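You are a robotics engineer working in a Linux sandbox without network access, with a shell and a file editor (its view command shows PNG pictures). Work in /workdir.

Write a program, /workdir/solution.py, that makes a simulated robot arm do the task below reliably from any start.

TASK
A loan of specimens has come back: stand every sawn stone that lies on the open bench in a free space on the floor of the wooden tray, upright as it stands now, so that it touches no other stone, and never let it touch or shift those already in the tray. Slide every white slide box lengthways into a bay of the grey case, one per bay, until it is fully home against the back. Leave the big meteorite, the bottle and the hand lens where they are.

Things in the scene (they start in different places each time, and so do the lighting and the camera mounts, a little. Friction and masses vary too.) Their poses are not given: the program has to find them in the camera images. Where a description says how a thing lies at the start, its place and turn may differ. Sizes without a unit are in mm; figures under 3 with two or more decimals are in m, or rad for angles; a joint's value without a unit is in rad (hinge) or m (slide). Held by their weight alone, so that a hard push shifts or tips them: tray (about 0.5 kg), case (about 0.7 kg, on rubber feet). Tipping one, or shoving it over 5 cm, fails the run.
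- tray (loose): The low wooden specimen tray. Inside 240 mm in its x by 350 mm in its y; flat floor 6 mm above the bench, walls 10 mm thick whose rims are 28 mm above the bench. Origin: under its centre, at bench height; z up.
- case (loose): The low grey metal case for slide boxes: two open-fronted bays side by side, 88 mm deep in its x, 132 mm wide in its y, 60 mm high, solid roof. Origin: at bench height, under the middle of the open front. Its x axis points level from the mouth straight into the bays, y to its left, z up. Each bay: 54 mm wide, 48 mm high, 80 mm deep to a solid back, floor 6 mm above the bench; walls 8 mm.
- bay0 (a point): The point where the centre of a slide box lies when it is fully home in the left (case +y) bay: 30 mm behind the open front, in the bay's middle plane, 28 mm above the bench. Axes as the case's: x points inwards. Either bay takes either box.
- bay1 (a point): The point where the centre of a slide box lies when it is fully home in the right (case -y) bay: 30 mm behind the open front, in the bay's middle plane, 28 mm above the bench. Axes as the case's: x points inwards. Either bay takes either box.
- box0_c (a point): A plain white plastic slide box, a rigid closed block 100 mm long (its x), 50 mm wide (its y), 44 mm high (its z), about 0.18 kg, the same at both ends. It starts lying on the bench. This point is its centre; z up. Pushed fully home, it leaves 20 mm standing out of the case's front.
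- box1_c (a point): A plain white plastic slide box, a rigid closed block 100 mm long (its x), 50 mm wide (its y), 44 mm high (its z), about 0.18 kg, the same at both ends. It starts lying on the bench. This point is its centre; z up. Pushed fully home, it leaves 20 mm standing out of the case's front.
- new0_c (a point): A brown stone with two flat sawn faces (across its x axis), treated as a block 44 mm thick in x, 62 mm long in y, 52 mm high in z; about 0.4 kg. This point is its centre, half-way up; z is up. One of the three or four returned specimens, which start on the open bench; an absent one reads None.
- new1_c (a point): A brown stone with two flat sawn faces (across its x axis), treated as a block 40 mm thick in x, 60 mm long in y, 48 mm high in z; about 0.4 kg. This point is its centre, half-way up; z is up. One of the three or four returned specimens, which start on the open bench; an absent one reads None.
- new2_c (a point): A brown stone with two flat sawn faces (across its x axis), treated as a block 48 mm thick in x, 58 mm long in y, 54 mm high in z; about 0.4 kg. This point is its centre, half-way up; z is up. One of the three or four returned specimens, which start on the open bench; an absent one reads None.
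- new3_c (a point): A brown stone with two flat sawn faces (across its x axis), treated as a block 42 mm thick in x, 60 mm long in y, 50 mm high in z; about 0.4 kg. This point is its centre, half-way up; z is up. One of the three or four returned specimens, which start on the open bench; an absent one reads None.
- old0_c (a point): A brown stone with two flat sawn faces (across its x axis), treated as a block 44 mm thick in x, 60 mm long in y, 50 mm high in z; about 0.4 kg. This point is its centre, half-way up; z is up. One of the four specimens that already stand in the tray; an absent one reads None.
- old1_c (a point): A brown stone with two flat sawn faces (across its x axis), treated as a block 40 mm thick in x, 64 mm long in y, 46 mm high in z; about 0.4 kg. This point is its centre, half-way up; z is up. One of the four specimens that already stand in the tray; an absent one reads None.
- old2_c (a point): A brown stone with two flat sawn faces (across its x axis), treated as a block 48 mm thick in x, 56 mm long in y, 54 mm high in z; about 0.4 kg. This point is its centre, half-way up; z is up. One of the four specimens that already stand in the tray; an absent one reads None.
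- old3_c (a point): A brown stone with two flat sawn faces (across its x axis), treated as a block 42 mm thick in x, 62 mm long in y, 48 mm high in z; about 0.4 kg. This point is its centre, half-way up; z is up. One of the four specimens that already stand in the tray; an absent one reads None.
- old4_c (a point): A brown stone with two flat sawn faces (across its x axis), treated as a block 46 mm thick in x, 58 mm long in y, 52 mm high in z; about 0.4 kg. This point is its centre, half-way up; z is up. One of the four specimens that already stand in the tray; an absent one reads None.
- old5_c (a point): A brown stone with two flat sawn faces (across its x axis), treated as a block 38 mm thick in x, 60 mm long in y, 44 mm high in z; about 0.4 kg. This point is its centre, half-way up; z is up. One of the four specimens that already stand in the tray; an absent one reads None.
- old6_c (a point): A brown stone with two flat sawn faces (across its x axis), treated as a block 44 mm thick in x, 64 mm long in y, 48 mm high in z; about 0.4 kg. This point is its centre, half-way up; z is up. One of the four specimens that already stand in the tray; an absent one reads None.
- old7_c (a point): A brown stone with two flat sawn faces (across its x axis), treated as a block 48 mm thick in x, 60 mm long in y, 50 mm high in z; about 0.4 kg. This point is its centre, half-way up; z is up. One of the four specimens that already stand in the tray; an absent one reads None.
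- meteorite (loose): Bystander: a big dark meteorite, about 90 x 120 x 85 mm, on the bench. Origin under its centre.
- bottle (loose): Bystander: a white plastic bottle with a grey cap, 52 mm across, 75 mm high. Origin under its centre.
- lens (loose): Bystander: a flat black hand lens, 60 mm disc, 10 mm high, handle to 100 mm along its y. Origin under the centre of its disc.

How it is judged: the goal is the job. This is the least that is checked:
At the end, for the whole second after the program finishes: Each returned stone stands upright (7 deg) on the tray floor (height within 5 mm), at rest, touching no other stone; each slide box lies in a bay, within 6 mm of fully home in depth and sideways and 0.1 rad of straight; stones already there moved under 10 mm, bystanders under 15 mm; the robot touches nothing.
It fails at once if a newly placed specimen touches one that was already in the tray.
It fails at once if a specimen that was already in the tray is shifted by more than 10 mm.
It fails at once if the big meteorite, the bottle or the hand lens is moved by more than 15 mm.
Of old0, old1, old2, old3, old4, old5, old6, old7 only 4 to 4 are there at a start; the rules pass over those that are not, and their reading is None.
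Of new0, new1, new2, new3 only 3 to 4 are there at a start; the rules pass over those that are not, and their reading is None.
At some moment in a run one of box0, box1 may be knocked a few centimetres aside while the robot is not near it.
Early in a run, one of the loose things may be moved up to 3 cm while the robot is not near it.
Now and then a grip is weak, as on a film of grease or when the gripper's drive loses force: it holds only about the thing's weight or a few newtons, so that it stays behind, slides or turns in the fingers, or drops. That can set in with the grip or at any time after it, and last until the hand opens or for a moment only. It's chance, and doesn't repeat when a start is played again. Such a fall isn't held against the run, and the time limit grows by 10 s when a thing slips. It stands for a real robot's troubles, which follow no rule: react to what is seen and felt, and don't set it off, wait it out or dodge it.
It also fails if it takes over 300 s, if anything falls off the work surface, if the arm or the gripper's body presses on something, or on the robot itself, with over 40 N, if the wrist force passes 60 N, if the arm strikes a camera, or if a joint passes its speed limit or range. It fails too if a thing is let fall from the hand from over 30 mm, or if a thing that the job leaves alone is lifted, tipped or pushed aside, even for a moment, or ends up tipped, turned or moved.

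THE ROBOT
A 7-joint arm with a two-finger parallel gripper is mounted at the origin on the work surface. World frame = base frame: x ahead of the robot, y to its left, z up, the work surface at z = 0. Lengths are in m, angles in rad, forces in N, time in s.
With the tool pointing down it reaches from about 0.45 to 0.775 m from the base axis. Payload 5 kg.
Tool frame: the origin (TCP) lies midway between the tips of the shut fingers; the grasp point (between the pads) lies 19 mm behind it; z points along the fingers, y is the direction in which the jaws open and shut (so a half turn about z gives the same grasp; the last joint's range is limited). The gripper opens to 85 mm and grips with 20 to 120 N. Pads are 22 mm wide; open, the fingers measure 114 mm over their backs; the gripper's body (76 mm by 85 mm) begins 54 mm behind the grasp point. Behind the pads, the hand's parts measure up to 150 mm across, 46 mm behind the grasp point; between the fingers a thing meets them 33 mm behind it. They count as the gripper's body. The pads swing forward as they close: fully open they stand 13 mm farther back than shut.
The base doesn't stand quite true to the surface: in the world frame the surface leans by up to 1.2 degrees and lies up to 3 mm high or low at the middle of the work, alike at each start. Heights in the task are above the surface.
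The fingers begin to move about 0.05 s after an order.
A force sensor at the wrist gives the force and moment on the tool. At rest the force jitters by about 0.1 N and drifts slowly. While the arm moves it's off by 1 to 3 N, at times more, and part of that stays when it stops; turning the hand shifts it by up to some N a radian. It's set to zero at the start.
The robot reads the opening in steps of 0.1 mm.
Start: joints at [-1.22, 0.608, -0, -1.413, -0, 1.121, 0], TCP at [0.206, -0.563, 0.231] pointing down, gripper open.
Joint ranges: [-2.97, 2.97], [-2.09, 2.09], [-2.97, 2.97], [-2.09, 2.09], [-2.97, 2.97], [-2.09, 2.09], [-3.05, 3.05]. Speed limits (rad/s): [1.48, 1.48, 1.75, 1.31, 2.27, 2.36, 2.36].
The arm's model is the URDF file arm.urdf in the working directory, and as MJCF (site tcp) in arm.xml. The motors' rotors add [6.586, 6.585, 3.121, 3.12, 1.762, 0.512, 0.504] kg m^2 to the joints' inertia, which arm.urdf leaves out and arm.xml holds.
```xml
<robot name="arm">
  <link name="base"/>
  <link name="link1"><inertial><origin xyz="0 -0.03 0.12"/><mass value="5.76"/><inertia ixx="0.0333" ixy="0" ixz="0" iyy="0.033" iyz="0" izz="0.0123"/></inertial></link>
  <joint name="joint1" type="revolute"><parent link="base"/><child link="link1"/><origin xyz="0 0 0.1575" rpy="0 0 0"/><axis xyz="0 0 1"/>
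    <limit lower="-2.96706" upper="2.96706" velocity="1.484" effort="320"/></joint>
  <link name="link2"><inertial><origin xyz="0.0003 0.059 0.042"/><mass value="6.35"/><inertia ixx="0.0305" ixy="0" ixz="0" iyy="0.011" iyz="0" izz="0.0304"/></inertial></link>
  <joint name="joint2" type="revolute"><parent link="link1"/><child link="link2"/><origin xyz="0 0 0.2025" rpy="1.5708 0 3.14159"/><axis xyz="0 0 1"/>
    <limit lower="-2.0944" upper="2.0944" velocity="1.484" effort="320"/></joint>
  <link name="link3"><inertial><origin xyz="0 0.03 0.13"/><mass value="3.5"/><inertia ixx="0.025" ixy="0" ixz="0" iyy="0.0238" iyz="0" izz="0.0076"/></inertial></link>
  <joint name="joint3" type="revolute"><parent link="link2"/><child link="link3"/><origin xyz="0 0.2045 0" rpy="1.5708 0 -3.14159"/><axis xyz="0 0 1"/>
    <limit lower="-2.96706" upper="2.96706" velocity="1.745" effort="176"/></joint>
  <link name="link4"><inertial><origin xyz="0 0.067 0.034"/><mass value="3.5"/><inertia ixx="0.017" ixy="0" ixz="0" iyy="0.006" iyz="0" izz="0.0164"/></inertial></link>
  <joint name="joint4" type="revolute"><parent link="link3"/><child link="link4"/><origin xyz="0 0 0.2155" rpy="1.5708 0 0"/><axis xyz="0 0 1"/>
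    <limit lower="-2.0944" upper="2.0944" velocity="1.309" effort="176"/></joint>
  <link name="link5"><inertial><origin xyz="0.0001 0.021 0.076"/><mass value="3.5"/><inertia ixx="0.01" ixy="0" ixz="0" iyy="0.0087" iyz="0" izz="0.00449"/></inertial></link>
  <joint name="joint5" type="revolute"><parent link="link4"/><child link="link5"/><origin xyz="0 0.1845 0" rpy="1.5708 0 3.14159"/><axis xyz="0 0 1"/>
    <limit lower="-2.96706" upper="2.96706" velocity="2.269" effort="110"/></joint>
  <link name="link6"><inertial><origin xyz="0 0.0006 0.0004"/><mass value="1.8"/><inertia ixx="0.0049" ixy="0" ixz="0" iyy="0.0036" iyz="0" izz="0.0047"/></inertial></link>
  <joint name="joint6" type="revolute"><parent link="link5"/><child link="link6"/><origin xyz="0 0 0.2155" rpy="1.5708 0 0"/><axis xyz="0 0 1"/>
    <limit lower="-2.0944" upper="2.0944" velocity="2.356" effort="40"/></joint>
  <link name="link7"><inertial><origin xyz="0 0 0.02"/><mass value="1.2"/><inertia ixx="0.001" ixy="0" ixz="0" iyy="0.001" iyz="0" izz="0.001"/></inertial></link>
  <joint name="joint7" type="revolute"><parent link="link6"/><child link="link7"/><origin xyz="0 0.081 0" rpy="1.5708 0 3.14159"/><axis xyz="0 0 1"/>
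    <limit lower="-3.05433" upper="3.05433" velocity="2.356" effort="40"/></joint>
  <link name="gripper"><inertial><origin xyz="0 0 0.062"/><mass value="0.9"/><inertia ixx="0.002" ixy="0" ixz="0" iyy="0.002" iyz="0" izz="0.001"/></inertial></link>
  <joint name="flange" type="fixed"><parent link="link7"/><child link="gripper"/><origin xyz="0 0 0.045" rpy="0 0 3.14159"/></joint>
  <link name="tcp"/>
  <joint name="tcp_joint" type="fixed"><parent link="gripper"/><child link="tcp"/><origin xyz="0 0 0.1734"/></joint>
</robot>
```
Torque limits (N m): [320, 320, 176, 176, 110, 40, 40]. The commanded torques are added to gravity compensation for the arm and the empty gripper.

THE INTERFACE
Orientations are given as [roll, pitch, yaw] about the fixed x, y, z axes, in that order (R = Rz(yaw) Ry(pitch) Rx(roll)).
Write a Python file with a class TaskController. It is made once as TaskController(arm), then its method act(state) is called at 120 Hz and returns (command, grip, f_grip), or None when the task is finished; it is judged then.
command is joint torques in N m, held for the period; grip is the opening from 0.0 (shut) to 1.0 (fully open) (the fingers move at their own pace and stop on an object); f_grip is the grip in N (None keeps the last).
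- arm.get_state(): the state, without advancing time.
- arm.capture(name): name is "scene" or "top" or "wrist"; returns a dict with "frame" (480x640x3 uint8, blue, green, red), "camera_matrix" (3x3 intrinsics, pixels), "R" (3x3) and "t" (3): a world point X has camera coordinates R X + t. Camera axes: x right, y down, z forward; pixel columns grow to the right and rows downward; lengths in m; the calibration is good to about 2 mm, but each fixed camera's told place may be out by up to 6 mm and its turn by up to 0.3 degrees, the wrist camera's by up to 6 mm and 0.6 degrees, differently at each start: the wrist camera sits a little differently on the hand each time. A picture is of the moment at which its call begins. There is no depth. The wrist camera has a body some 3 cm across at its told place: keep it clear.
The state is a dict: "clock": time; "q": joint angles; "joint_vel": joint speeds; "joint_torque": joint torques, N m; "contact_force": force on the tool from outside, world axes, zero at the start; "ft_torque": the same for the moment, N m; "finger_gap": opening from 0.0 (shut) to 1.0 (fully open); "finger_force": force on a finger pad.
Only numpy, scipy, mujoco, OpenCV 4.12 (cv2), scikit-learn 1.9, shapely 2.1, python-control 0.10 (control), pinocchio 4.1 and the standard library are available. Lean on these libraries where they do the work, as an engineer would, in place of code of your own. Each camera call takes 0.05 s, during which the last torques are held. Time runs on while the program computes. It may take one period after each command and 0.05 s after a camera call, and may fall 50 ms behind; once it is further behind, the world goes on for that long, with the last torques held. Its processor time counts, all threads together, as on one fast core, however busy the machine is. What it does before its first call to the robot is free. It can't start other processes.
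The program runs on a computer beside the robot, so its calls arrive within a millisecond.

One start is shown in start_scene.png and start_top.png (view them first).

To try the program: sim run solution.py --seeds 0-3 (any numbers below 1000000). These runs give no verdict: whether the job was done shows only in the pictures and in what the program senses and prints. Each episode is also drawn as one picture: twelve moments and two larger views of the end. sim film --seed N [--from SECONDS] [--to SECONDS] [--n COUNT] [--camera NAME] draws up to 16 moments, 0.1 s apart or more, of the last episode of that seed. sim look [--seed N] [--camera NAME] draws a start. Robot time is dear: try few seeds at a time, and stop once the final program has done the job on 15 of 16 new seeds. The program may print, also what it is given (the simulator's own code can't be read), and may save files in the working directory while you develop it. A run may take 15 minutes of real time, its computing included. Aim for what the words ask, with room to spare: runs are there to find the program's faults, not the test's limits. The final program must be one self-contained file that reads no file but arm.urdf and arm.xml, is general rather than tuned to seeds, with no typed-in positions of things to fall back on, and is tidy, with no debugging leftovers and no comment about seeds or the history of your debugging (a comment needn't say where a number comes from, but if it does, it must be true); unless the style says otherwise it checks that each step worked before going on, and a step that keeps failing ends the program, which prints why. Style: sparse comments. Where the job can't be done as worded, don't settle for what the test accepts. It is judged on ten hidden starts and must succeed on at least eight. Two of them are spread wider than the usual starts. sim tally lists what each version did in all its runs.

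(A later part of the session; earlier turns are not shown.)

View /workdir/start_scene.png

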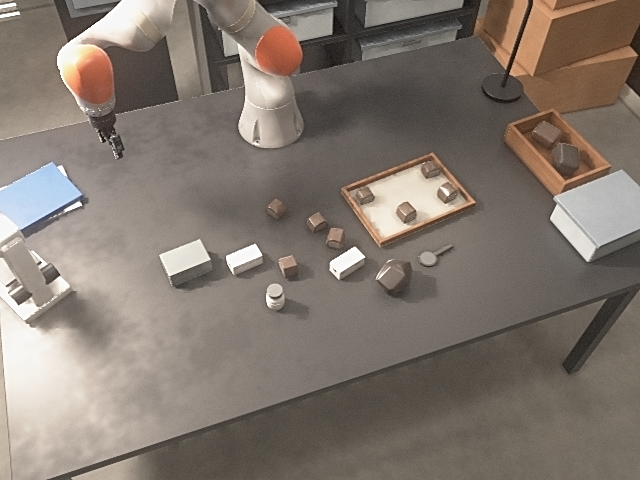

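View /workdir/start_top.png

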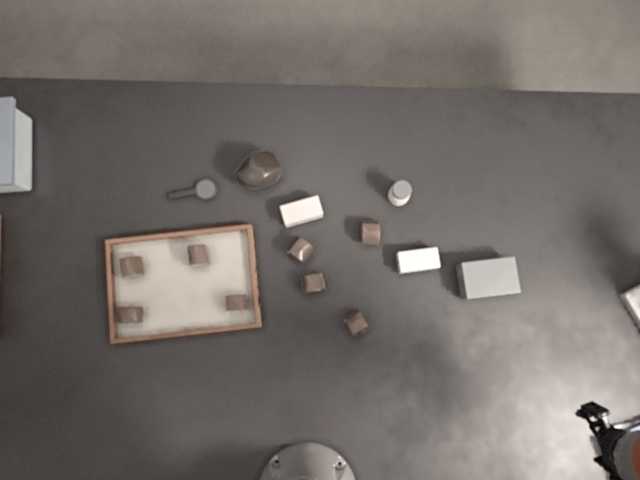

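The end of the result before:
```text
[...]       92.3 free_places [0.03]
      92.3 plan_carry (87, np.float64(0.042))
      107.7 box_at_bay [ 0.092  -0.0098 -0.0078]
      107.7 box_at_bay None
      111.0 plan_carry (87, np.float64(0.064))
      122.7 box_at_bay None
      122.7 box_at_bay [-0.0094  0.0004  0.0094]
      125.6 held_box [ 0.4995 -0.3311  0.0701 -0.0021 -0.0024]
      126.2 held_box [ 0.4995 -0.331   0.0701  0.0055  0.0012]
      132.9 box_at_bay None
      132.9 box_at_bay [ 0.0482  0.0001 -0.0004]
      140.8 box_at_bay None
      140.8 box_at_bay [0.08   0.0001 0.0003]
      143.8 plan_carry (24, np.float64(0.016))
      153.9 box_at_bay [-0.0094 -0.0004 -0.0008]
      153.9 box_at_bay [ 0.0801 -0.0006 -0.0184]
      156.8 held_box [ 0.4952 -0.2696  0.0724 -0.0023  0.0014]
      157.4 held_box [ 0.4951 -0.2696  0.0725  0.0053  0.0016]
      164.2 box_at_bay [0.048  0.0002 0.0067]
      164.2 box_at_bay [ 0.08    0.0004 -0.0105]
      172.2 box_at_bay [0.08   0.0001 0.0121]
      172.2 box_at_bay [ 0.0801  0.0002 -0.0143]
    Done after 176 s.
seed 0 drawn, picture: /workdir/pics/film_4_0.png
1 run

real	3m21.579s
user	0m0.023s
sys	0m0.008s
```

View /workdir/pics/film_4_0.png

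```bash
cd /workdir; ls -la dev/rec_*; df -h .; wc -l solution.py
```

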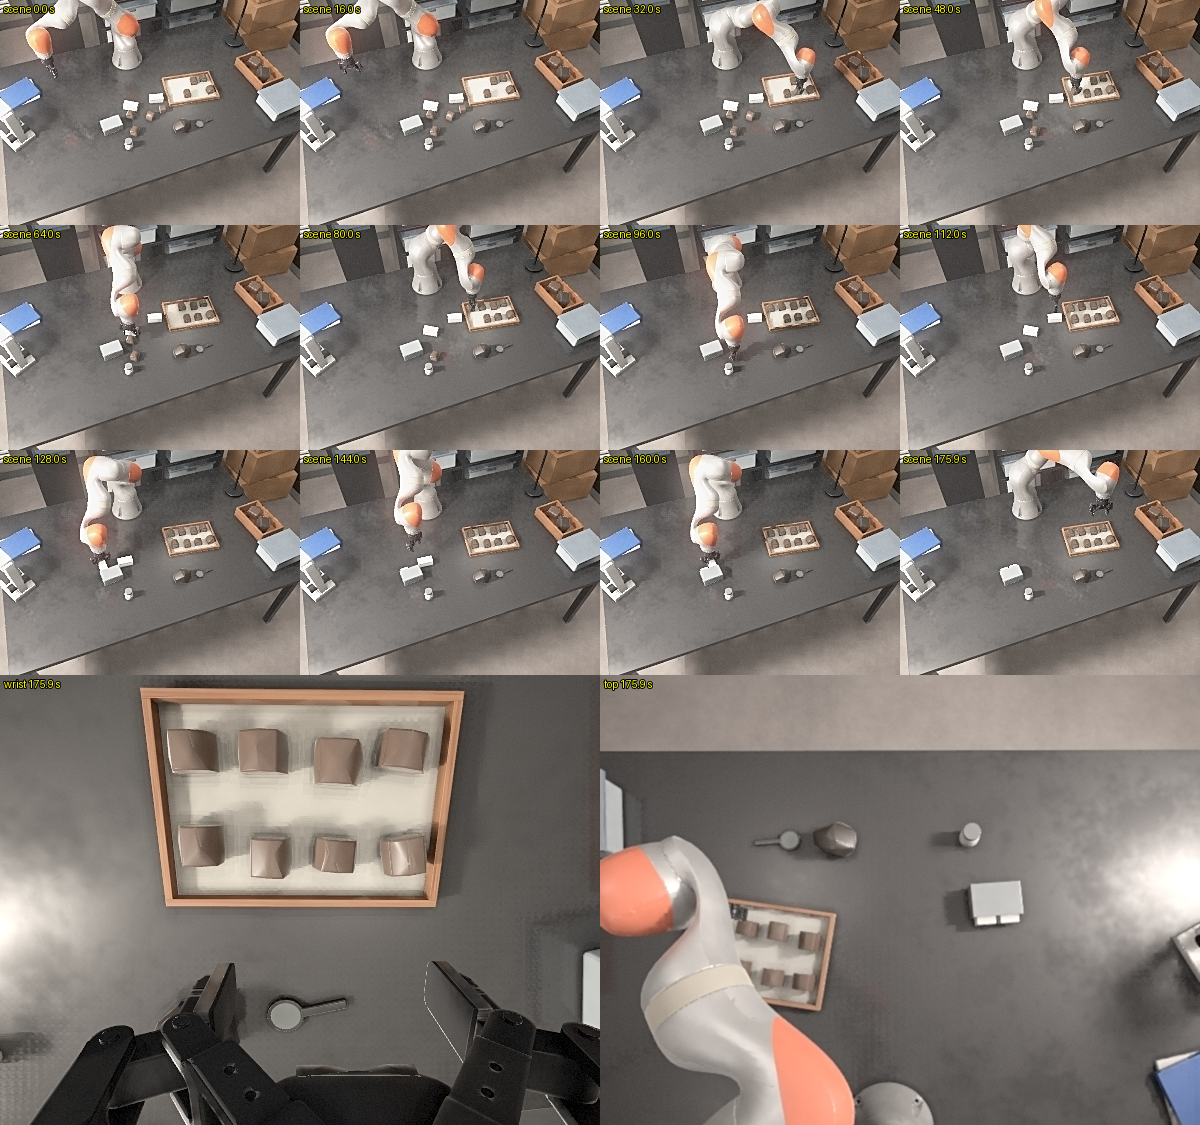

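```text
-rw-r--r-- 1 agent agent 67108864 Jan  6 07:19 dev/rec_21994435.pkl
Filesystem      Size  Used Avail Use% Mounted on
/dev/vda        252G  2.8G   79G   4% /
1218 solution.py
```

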